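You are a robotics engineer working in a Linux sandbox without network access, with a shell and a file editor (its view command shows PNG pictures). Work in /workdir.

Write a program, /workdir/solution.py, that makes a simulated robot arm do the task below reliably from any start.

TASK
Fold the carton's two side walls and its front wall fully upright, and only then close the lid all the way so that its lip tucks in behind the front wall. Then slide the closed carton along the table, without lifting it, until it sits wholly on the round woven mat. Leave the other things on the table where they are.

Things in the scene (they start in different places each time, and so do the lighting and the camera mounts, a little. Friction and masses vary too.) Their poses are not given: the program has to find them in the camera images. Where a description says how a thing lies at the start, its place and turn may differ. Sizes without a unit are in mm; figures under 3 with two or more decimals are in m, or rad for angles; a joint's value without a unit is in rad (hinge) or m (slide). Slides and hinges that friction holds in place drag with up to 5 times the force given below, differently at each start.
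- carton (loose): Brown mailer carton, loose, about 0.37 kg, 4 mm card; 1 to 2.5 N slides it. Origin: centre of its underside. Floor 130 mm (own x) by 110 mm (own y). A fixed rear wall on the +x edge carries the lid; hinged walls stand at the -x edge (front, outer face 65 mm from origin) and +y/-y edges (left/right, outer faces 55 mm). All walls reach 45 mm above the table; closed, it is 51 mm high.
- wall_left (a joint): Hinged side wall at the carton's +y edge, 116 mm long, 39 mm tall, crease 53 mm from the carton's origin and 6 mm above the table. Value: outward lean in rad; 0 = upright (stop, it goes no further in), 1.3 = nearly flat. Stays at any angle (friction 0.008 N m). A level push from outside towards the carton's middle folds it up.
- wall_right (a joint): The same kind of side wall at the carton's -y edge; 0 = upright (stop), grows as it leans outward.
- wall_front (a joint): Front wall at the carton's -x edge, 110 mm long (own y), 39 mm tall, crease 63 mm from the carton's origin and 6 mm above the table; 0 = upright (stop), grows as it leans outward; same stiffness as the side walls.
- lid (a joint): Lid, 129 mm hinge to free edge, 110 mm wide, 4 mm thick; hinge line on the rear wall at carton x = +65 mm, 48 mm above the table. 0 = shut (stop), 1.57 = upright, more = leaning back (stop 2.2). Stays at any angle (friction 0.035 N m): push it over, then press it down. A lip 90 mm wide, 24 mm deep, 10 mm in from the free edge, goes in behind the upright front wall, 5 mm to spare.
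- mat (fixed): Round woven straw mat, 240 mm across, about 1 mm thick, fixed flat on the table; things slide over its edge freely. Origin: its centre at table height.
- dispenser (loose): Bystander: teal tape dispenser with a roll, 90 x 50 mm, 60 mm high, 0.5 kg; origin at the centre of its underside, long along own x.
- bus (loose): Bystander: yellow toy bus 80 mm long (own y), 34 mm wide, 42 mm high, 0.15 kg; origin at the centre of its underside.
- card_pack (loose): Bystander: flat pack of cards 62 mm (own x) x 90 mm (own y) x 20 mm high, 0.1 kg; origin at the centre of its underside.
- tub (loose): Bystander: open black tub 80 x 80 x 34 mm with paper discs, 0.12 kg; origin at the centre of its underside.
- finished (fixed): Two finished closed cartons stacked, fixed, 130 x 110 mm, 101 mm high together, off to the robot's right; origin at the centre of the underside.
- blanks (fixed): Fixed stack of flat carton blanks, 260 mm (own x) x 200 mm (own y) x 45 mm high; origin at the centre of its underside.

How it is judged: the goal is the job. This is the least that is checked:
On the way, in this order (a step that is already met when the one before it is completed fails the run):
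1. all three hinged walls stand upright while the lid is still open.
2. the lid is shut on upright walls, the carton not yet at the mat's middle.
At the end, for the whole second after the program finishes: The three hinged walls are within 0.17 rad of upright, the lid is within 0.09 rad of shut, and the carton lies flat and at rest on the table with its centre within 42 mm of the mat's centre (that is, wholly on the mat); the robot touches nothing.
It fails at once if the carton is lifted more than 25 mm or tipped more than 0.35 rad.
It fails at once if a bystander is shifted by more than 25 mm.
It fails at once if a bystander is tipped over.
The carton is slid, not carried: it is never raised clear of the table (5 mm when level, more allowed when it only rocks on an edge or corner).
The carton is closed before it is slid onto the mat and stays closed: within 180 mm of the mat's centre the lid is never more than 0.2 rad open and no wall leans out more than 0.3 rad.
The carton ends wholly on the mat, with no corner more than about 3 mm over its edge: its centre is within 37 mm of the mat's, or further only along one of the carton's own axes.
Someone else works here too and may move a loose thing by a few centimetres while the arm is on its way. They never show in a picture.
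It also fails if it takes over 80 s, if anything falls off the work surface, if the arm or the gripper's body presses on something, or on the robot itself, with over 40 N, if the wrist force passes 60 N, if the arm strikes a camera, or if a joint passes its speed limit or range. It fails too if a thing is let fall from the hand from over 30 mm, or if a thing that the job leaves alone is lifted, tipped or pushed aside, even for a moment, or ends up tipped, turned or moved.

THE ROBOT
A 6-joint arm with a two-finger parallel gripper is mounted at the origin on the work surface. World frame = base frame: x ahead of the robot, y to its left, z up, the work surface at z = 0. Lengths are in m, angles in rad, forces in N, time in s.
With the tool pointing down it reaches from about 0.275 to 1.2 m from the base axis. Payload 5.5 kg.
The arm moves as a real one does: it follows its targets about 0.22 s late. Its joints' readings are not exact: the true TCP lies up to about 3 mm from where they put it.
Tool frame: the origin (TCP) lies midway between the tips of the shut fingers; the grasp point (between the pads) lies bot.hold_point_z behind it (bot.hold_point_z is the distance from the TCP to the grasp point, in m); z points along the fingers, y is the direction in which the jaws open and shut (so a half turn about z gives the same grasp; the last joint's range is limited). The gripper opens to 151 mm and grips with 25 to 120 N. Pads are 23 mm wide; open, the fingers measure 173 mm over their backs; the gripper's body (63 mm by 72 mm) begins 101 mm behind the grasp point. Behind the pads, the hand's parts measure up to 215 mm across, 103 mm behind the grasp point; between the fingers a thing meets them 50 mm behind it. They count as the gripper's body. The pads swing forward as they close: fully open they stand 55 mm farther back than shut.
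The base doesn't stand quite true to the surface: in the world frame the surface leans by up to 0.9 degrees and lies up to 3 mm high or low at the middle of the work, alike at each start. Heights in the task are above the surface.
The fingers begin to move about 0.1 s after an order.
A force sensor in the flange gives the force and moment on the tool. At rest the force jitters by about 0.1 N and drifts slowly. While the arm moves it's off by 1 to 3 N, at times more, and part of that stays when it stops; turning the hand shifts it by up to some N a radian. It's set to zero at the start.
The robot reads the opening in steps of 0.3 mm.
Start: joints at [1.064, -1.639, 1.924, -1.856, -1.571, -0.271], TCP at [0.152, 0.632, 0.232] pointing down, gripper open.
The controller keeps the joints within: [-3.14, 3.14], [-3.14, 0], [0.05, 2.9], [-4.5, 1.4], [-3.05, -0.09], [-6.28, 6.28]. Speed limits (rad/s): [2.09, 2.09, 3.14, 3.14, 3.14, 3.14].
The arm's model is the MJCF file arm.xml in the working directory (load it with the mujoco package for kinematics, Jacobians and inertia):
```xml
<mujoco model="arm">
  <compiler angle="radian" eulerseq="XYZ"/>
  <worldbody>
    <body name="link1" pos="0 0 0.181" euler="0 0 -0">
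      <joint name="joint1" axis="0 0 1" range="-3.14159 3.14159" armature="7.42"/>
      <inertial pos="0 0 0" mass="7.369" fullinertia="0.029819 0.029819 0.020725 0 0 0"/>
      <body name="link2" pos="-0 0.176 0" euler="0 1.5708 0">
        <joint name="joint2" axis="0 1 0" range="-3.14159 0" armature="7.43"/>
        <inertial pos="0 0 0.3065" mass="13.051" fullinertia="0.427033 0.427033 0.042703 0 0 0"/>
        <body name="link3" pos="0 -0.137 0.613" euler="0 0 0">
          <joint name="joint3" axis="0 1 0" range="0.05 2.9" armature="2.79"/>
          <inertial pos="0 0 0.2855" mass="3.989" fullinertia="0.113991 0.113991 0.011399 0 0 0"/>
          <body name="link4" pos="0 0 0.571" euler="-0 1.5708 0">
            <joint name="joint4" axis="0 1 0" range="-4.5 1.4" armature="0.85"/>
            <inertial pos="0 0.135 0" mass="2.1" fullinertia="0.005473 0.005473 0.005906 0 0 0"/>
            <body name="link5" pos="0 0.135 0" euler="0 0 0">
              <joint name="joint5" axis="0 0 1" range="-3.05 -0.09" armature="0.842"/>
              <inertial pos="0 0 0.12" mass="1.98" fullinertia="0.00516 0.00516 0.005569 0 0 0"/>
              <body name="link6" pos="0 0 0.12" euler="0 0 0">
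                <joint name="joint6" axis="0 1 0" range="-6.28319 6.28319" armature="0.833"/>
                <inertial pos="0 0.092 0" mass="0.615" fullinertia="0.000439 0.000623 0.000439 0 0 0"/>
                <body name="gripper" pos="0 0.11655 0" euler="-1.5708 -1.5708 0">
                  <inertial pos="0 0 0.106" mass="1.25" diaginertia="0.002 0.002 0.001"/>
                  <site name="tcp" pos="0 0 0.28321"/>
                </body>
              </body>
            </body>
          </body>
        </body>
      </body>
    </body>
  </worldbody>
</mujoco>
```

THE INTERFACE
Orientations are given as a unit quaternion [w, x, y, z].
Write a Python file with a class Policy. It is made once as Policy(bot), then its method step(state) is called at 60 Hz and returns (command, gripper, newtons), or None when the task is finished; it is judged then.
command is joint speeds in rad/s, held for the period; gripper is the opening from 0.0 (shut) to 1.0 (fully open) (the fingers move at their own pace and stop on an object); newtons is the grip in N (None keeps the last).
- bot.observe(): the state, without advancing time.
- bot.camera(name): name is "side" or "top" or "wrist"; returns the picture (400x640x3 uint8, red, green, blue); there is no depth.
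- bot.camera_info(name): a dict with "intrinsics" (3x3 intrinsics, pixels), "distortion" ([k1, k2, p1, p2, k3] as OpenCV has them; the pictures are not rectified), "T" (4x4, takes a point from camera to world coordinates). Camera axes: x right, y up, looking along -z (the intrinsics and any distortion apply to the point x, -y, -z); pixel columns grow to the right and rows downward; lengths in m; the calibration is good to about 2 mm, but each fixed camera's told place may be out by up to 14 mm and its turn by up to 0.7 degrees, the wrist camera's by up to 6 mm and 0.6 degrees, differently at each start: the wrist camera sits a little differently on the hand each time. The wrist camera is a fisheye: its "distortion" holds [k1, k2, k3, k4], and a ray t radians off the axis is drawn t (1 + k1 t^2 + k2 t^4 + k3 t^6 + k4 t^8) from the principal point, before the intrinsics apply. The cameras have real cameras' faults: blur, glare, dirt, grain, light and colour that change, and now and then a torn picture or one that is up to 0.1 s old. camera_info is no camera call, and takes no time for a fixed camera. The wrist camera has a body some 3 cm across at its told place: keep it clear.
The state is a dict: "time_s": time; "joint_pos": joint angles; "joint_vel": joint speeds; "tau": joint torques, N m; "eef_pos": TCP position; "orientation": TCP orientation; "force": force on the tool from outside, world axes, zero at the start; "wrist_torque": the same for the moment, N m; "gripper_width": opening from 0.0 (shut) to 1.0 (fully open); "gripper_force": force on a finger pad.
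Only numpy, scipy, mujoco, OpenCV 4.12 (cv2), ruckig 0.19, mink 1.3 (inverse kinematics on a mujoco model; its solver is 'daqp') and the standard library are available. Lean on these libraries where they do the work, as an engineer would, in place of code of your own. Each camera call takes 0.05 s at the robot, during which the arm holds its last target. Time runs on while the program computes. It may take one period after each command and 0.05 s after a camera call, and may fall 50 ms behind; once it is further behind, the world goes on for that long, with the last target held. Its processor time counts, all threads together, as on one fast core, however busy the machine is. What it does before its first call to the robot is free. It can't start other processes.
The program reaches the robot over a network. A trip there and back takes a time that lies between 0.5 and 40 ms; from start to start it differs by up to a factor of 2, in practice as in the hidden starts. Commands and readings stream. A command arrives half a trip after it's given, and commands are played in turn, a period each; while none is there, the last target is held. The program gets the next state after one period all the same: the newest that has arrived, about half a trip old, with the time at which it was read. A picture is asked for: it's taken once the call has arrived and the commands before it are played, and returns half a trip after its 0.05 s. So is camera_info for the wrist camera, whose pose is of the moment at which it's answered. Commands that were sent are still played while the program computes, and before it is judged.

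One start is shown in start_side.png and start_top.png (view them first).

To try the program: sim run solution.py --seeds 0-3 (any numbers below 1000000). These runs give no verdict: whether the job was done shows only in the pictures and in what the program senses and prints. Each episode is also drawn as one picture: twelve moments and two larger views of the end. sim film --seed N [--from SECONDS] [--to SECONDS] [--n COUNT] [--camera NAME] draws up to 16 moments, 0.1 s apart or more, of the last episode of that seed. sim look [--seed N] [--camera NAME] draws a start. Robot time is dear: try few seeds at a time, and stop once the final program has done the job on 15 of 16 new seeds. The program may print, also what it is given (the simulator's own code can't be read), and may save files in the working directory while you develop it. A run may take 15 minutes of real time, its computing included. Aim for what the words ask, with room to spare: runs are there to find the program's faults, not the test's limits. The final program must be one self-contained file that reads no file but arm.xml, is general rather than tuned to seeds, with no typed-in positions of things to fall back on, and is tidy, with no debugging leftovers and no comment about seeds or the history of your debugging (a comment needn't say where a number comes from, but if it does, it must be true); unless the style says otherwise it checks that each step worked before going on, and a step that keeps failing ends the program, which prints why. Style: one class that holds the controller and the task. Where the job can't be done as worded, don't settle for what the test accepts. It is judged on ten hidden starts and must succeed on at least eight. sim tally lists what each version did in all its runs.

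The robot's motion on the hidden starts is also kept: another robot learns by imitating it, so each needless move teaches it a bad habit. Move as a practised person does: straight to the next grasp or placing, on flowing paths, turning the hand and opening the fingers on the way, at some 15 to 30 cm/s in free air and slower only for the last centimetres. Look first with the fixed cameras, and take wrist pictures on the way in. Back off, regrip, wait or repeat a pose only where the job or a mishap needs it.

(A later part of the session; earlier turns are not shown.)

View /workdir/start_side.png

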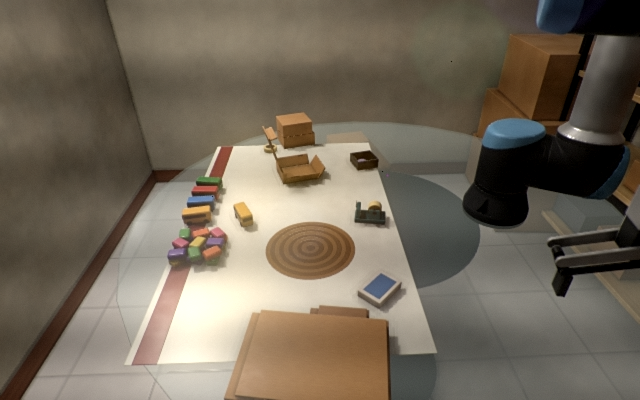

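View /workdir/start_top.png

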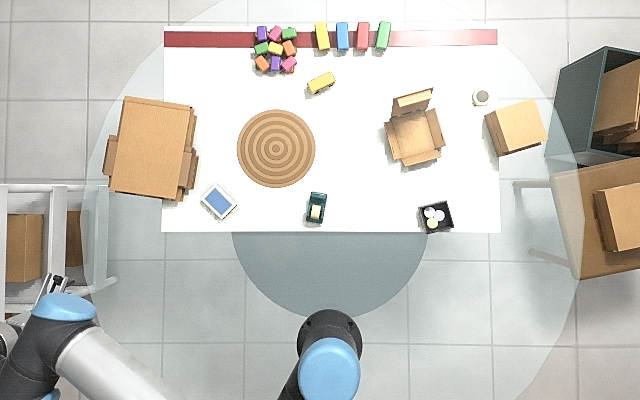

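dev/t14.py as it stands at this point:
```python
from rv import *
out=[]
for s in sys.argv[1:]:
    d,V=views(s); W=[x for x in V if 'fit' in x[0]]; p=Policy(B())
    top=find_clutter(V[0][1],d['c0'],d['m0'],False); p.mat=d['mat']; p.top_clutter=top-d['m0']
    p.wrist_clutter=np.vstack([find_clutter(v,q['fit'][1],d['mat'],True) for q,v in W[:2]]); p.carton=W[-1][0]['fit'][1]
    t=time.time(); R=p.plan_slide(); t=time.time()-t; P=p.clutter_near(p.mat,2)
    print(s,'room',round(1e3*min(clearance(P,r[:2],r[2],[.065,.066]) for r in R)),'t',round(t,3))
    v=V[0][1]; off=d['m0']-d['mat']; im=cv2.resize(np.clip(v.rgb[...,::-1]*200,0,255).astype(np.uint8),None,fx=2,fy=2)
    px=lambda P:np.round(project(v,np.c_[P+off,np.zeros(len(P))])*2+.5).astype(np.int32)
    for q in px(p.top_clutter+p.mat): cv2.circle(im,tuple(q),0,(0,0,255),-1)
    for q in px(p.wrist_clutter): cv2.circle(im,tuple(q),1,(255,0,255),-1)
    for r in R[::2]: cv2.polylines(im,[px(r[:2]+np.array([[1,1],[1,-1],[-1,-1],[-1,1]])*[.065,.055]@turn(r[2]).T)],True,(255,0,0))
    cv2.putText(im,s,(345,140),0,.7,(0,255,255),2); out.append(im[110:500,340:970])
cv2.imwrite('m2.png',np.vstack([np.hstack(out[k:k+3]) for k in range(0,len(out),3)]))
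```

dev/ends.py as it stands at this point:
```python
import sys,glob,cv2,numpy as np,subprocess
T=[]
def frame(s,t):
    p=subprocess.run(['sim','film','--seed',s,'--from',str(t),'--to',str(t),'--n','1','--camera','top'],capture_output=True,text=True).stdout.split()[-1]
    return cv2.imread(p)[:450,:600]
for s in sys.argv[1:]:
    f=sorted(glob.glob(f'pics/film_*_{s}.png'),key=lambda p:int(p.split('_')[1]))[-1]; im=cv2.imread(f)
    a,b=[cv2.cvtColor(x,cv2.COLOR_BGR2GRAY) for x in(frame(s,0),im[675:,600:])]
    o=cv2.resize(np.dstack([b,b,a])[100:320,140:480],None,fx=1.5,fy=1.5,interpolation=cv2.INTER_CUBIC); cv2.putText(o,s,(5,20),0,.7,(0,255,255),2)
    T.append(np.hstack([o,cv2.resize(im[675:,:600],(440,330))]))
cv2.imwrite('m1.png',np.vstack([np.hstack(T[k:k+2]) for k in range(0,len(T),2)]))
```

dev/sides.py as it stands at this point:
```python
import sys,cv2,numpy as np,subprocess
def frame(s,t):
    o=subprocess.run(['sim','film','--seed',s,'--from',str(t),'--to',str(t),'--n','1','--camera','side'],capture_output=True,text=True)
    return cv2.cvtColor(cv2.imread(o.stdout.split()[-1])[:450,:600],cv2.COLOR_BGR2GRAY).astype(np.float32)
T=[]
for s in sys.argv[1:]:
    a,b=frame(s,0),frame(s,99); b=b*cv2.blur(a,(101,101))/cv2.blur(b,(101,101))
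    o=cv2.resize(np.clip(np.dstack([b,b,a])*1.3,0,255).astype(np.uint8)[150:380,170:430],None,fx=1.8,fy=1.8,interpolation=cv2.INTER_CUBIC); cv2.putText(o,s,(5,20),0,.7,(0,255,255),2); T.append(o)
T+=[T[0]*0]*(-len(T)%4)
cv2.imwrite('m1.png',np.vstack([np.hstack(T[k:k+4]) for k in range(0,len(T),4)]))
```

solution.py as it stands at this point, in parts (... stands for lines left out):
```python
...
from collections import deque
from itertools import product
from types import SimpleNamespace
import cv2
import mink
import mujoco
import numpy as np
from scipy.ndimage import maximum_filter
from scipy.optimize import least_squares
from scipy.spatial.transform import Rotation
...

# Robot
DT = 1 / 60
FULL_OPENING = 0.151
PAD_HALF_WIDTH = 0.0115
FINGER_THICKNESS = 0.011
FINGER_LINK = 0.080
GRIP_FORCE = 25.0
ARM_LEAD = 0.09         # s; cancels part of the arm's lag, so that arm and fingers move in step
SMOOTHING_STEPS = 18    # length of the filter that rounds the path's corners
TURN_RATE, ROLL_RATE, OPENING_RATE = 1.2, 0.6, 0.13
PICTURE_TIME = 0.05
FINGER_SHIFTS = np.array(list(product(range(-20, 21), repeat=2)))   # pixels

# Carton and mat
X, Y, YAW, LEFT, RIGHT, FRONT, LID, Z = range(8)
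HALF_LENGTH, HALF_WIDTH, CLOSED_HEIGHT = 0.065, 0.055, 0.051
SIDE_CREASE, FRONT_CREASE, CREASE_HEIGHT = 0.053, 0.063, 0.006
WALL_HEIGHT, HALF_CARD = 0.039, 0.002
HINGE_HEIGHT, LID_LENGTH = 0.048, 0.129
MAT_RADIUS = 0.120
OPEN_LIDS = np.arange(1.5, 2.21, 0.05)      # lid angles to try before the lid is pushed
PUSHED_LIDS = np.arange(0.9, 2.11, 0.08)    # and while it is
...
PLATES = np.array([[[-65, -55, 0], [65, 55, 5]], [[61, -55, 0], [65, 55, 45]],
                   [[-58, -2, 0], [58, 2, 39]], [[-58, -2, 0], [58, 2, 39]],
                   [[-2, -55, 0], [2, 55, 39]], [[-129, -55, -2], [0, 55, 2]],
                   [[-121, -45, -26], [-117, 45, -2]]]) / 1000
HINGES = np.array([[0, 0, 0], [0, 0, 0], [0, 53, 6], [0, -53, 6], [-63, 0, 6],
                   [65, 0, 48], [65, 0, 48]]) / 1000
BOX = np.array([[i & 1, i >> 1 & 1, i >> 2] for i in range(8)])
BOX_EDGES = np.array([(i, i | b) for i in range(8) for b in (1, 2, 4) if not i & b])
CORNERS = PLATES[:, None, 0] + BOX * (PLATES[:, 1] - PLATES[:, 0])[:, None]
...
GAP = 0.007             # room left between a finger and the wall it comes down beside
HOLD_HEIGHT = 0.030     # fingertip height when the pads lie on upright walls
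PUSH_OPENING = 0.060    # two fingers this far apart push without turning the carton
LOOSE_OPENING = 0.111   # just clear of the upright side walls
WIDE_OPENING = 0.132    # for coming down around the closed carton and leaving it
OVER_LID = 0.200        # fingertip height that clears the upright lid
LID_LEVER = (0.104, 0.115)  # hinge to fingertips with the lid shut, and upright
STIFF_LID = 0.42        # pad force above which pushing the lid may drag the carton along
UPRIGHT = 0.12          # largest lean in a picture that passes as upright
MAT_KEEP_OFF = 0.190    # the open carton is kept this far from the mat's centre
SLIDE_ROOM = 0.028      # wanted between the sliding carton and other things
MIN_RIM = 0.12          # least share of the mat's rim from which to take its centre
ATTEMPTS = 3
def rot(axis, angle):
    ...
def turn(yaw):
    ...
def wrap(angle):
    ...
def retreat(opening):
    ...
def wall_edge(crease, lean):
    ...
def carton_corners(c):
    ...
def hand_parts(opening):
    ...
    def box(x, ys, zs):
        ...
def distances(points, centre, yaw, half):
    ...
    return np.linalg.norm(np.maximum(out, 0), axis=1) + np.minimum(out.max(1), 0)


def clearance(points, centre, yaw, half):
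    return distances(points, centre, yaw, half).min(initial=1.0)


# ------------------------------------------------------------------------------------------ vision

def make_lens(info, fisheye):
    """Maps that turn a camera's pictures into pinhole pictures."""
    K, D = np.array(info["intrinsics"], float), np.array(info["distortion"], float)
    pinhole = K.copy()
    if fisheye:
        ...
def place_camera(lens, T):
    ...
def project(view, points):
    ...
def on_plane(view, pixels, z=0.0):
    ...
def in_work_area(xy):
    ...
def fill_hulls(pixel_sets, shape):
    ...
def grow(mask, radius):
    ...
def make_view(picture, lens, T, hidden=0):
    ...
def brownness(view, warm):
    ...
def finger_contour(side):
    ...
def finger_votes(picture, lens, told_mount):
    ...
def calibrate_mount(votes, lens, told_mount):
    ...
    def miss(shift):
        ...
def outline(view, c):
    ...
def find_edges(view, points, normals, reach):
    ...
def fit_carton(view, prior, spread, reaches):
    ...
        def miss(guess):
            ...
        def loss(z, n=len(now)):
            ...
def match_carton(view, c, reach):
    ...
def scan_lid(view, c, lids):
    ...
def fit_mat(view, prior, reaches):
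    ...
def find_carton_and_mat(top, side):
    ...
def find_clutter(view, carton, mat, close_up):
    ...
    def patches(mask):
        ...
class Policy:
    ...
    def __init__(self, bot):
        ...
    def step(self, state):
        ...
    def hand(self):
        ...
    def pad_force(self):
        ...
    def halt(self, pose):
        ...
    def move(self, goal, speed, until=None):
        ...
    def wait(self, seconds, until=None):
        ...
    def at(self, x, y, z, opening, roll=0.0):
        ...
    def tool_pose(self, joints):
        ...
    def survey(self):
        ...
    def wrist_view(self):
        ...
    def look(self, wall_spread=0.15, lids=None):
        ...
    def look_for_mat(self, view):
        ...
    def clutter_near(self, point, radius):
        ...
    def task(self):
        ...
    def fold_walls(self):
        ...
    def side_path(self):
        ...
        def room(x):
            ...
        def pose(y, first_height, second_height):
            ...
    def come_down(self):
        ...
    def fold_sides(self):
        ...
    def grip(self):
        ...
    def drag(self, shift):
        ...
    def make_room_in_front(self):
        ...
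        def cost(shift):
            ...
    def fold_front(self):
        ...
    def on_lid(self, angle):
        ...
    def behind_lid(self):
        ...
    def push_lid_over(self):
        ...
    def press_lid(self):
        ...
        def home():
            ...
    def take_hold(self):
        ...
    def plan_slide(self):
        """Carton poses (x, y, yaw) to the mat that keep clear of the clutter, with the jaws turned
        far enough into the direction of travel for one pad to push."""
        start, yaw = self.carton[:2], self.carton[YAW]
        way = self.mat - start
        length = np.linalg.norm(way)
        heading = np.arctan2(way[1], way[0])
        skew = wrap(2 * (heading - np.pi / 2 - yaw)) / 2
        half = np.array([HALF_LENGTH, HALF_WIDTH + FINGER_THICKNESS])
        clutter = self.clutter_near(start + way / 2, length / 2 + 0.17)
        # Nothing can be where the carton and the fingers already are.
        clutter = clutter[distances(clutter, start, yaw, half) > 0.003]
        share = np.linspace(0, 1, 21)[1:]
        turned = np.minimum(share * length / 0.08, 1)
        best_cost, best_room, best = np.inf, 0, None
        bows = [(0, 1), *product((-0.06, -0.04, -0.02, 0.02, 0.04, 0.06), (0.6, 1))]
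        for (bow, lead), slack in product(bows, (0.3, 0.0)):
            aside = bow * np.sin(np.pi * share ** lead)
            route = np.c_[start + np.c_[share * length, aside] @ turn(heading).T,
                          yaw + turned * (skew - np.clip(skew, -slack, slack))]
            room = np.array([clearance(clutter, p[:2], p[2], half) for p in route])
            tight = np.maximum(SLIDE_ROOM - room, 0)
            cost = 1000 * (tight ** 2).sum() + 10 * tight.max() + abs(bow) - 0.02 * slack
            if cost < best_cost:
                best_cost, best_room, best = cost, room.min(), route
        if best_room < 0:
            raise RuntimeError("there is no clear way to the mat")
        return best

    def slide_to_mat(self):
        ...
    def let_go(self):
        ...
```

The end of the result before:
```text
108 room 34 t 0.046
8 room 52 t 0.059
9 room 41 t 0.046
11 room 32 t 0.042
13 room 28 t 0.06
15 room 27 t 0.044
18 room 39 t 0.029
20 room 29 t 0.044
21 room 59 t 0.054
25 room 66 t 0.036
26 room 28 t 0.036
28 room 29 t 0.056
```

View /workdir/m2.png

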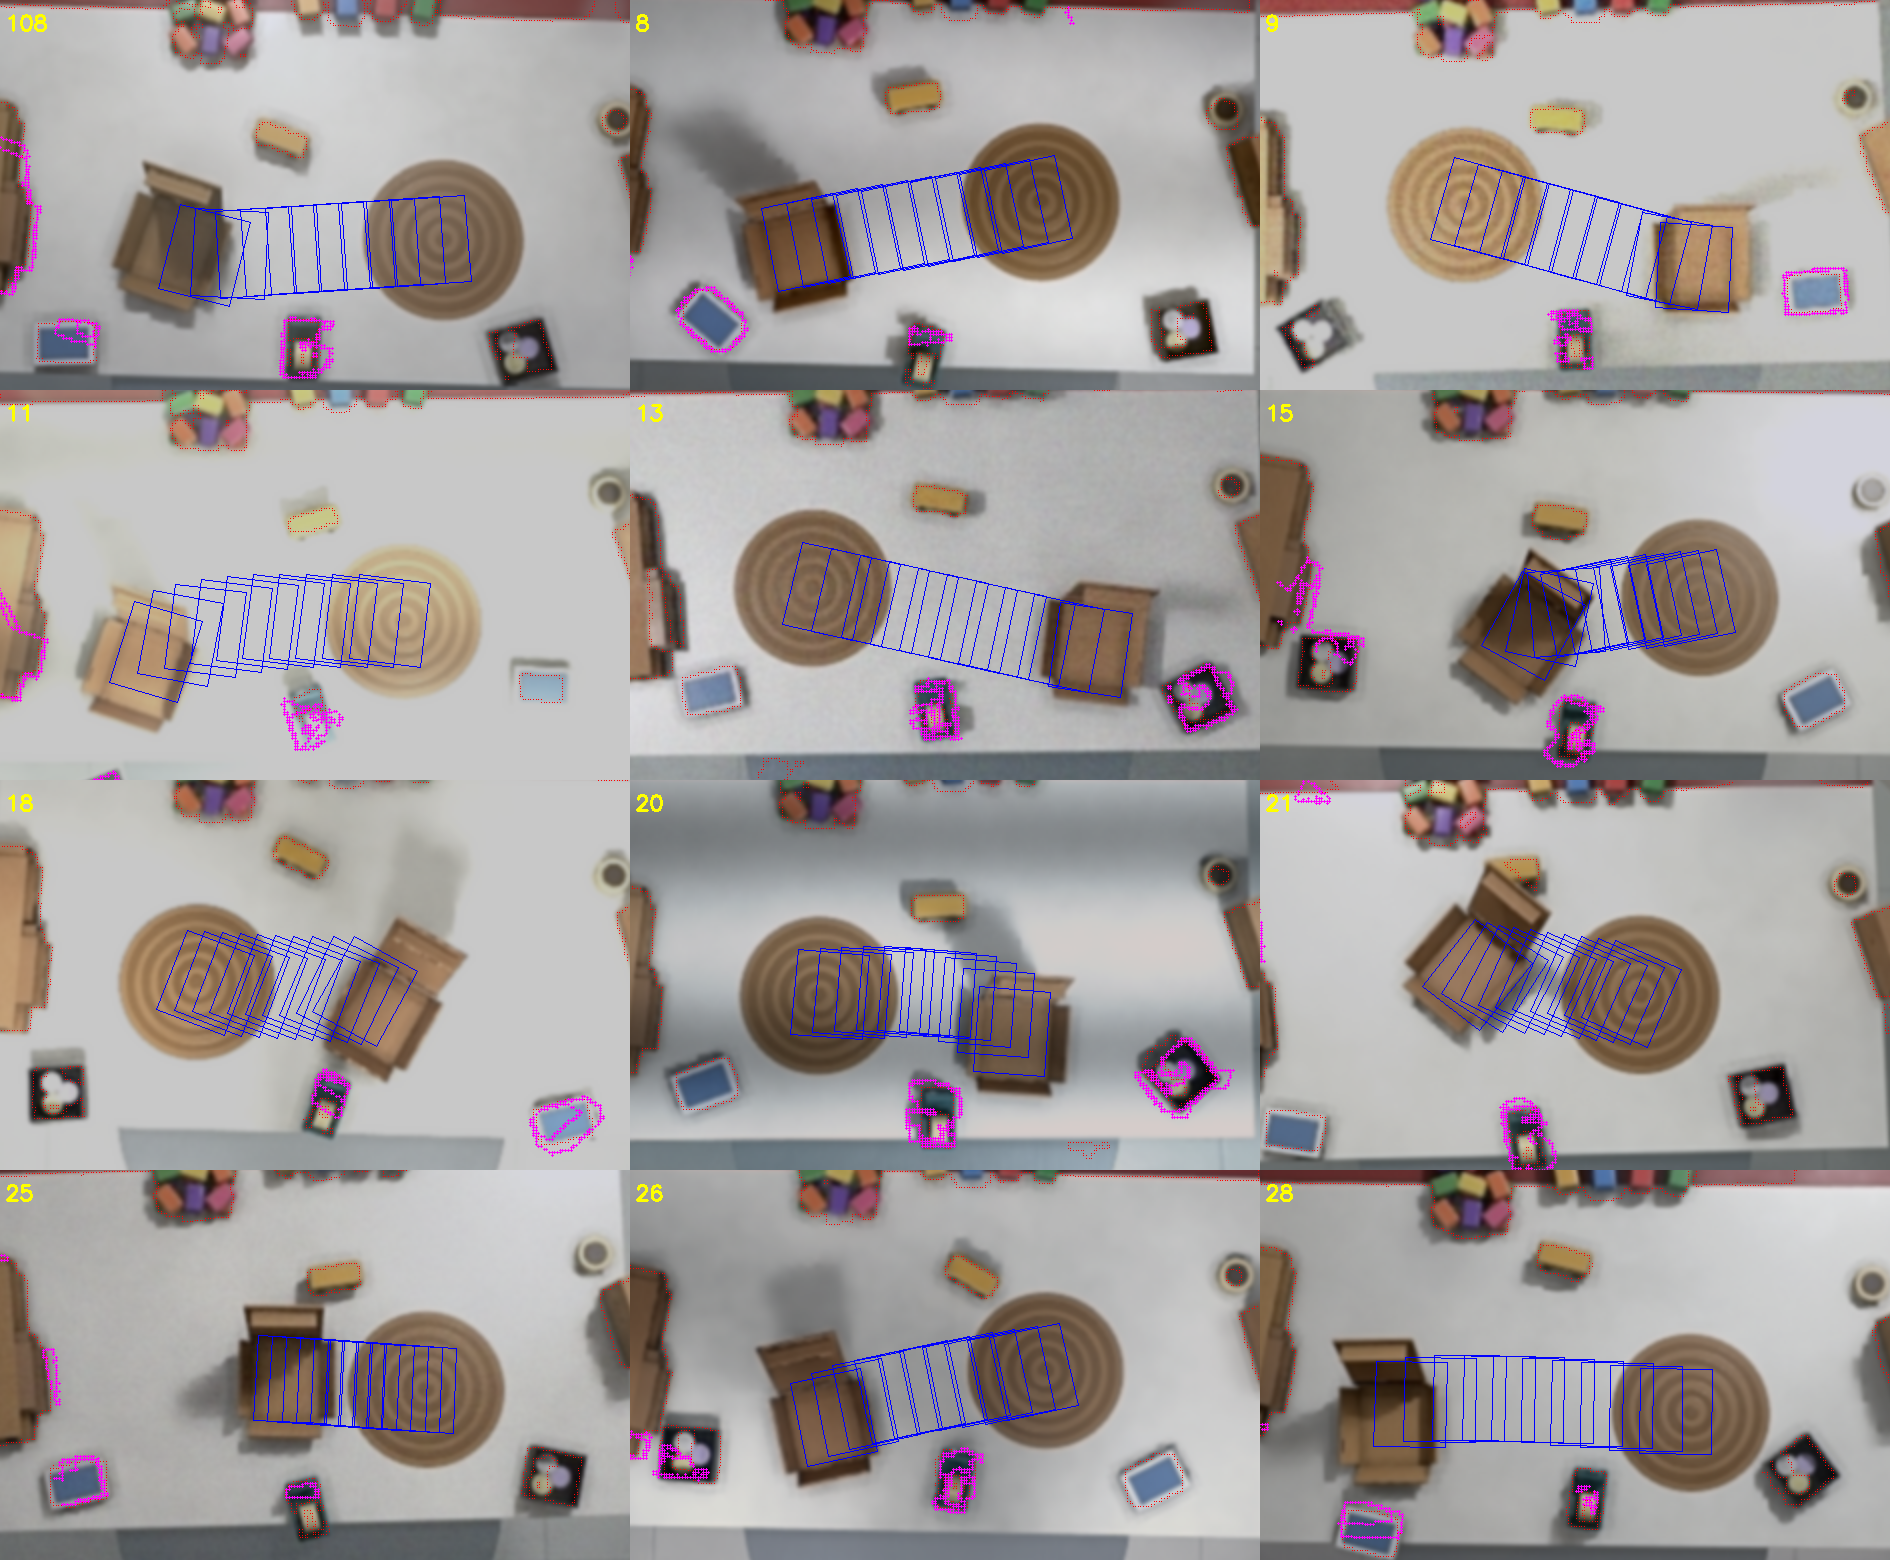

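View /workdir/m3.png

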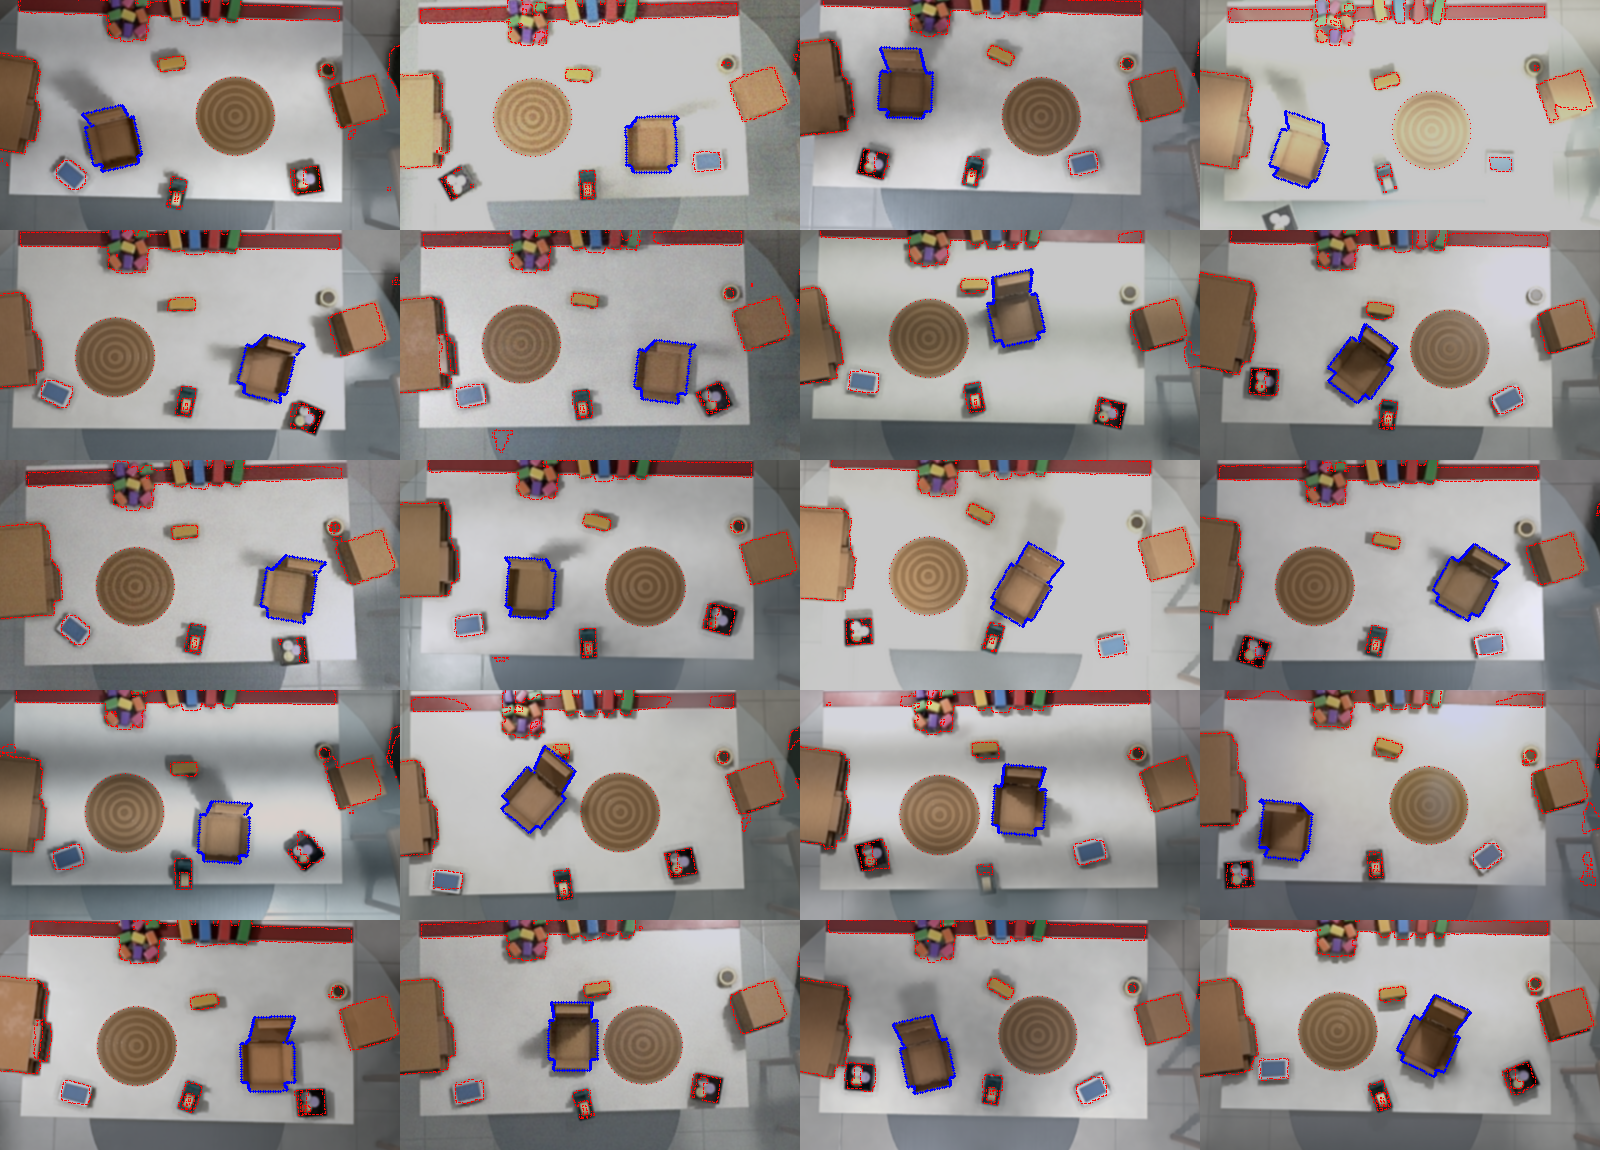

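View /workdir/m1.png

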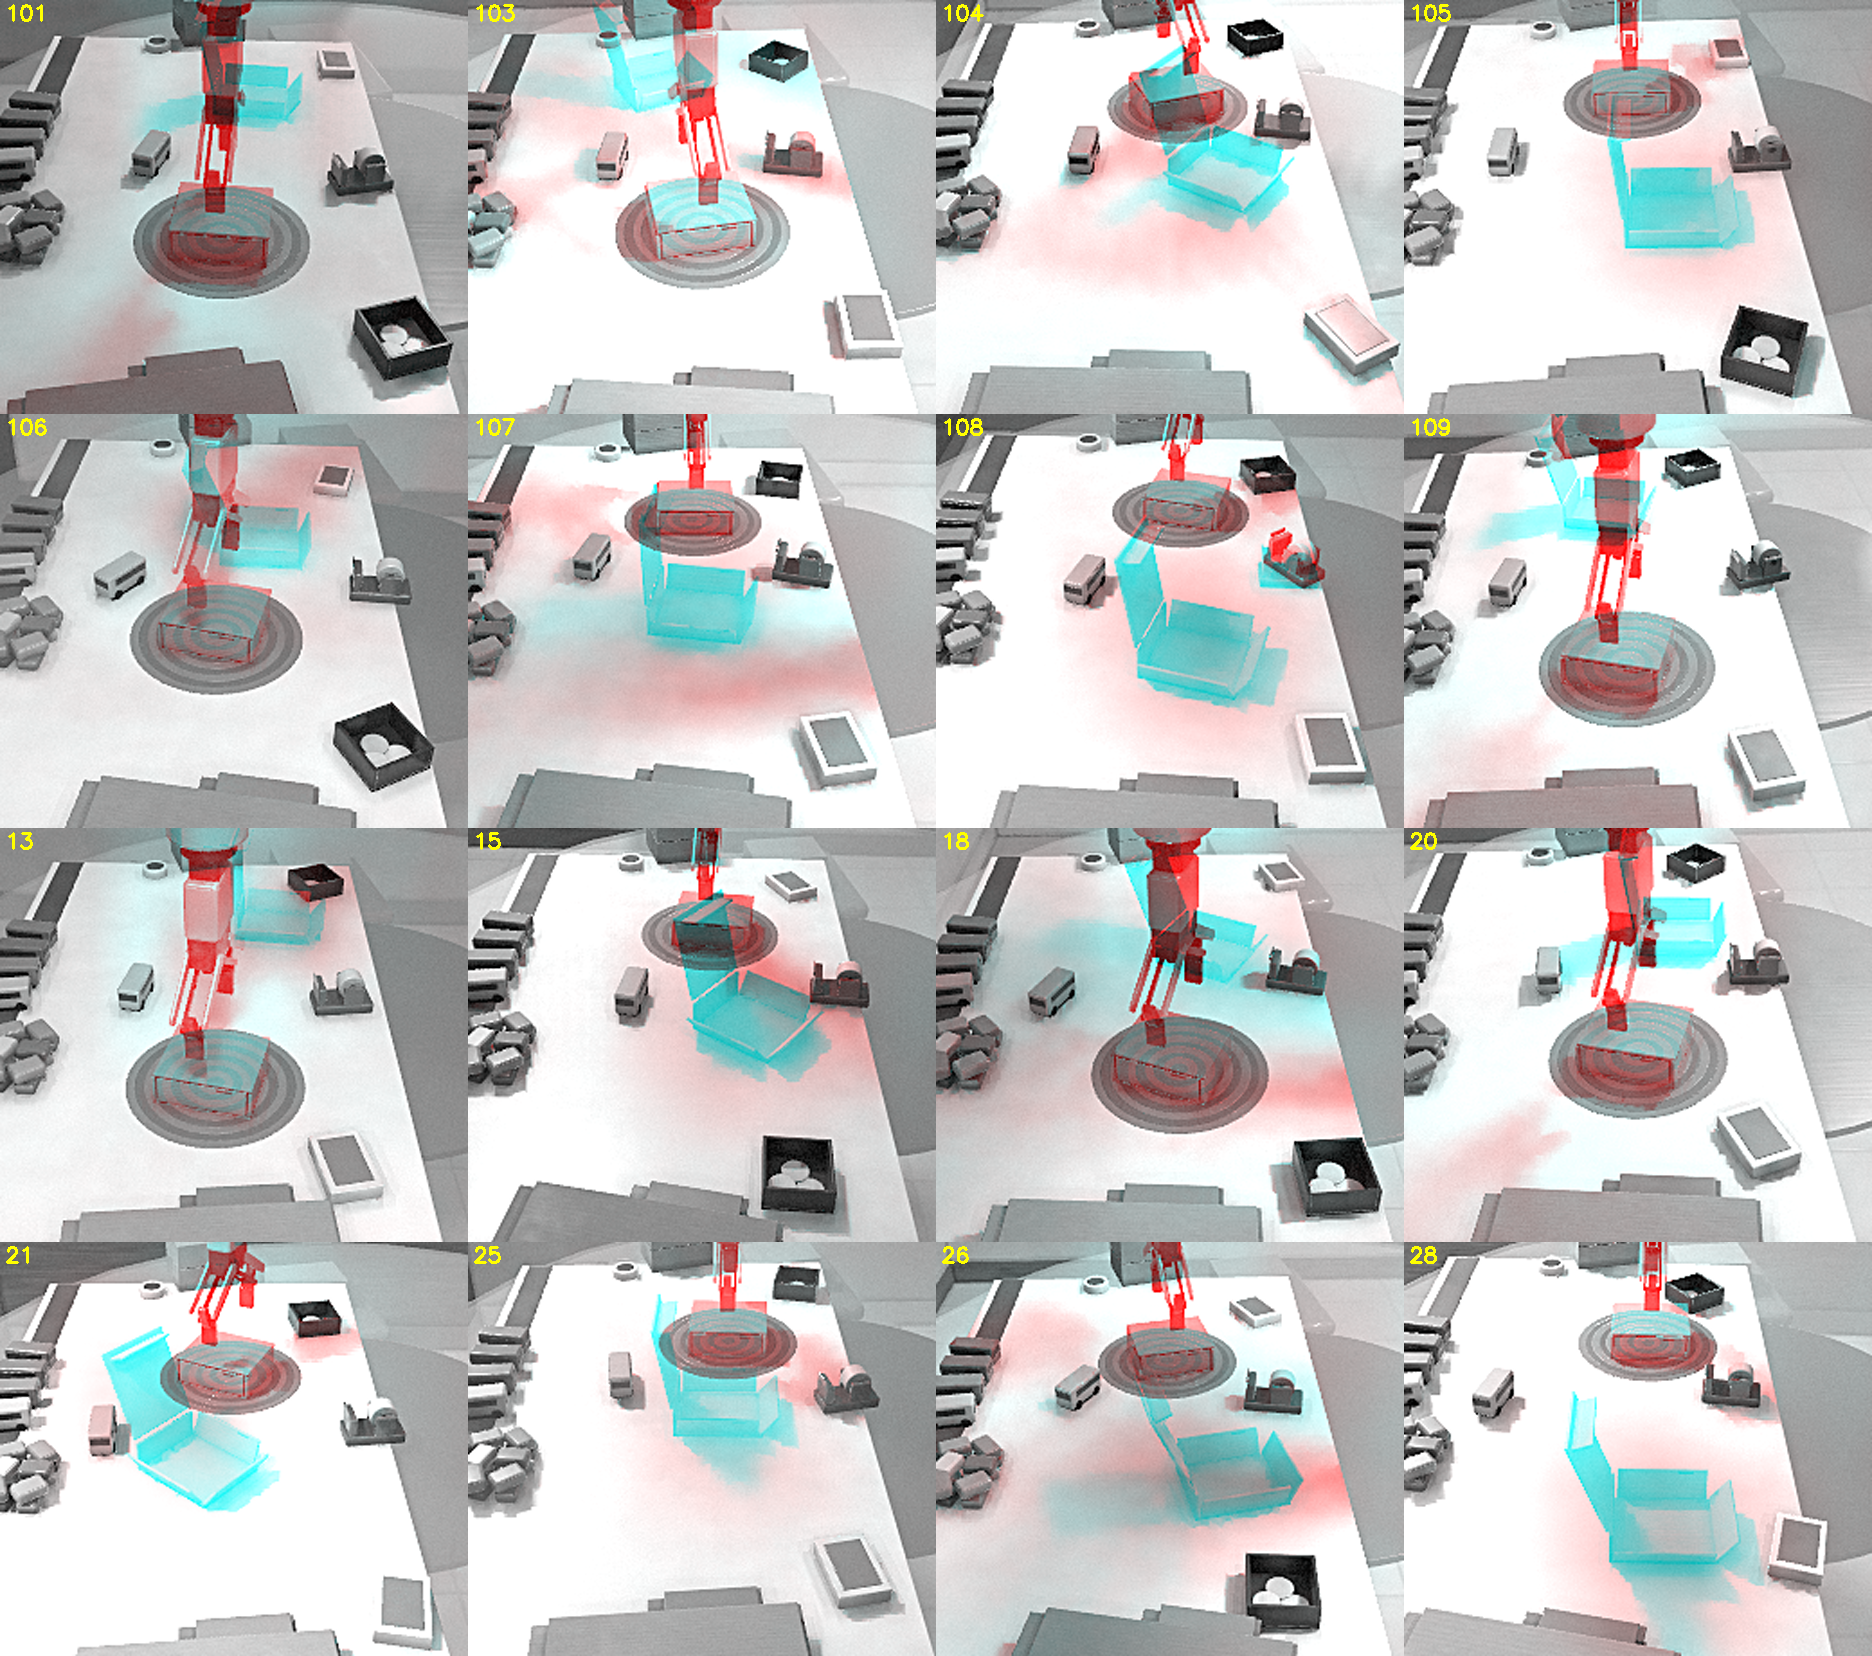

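```bash
cd /workdir; python - <<'E'
t=open('solution.py').read()
def rep(a,b):
    global t
    assert t.count(a)==1,(t.count(a),a); t=t.replace(a,b)
rep("""            room = np.array([clearance(clutter, p[:2], p[2], half) for p in route])
            tight = np.maximum(SLIDE_ROOM - room, 0)
            cost = 1000 * (tight ** 2).sum() + 10 * tight.max() + abs(bow) - 0.02 * slack
""","""            slip = pad_slip(start, route)
            room = np.array([clearance(clutter, p, y, half)
                             for p, y in zip(route[:, :2] - slip, route[:, 2])])
            tight = np.maximum(SLIDE_ROOM - room, 0)
            cost = (1000 * (tight ** 2).sum() + 10 * tight.max() + 3 * np.abs(slip).max()
                    + abs(bow) - 0.02 * slack)
""")
rep("""# ------------------------------------------------------------------------------------------ vision""",'''def pad_slip(start, route):
    """How far a loosely held carton falls behind where the route leaves the pad's friction cone."""
    steps = np.diff(np.vstack([start, route[:, :2]]), axis=0)
    cos, sin = np.cos(route[:, 2]), np.sin(route[:, 2])
    along = steps[:, 0] * cos + steps[:, 1] * sin
    cone = PAD_FRICTION * np.abs(steps[:, 1] * cos - steps[:, 0] * sin)
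    return np.cumsum(along - np.clip(along, -cone, cone))[:, None] * np.c_[cos, sin]


# ------------------------------------------------------------------------------------------ vision''')
rep("GRIP_FORCE = 25.0\n","GRIP_FORCE = 25.0\nPAD_FRICTION = 0.6\n")
rep("(0.6, 1))]","(0.7, 1))]")
rep('''"""Carton poses (x, y, yaw) to the mat''','''"""A route of poses (x, y, yaw) to the mat''')
rep("that keep clear of the clutter, with the jaws turned\n        far enough","that keeps clear of the clutter, with the jaws\n        turned far enough")
open('solution.py','w').write(t)
E
awk 'length>101{print FILENAME": "FNR": "length}' solution.py; cd dev;  python t14.py 108 8 9 11 13 15 18 20 21 25 26 28; cd ..; sim run solution.py --seeds 108,11,20,22 | grep -v drawn; python dev/ends.py 108 11 20 22; cp m1.png m2.png;  python dev/sides.py 108 11 20 22; python -c "
import cv2,numpy as np
a,b=cv2.imread('m2.png'),cv2.imread('m1.png'); cv2.imwrite('m1.png',np.vstack([a,cv2.resize(b,(a.shape[1],b.shape[0]))]))"
```

View /workdir/m1.png

```text
108 room 34 t 0.046
8 room 52 t 0.045
9 room 41 t 0.063
11 room 27 t 0.05
13 room 28 t 0.074
15 room 4 t 0.072
18 room 39 t 0.041
20 room 7 t 0.046
21 room 59 t 0.075
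25 room 66 t 0.038
26 room 30 t 0.058
28 room 31 t 0.079
seed 108: ran (17.91 s, 0.13 s of it while the program computed)
  peaks (forces smoothed over 0.04 s; joint_speed as a share of its limit): {'wrist_N': 15.37, 'joint_speed': 0.46}; upsets: ['carton was moved 27 mm at 1.8 s']
seed 11: ran (18.02 s, 0.07 s of it while the program computed)
  peaks (forces smoothed over 0.04 s; joint_speed as a share of its limit): {'wrist_N': 16.21, 'joint_speed': 0.52}
seed 20: ran (18.84 s, 0.08 s of it while the program computed)
  peaks (forces smoothed over 0.04 s; joint_speed as a share of its limit): {'wrist_N': 20.57, 'joint_speed': 0.48}; upsets: ['carton was moved 26 mm at 2.6 s']
seed 22: ran (17.87 s, 0.08 s of it while the program computed)
  peaks (forces smoothed over 0.04 s; joint_speed as a share of its limit): {'wrist_N': 16.58, 'joint_speed': 0.43}
4 run
```

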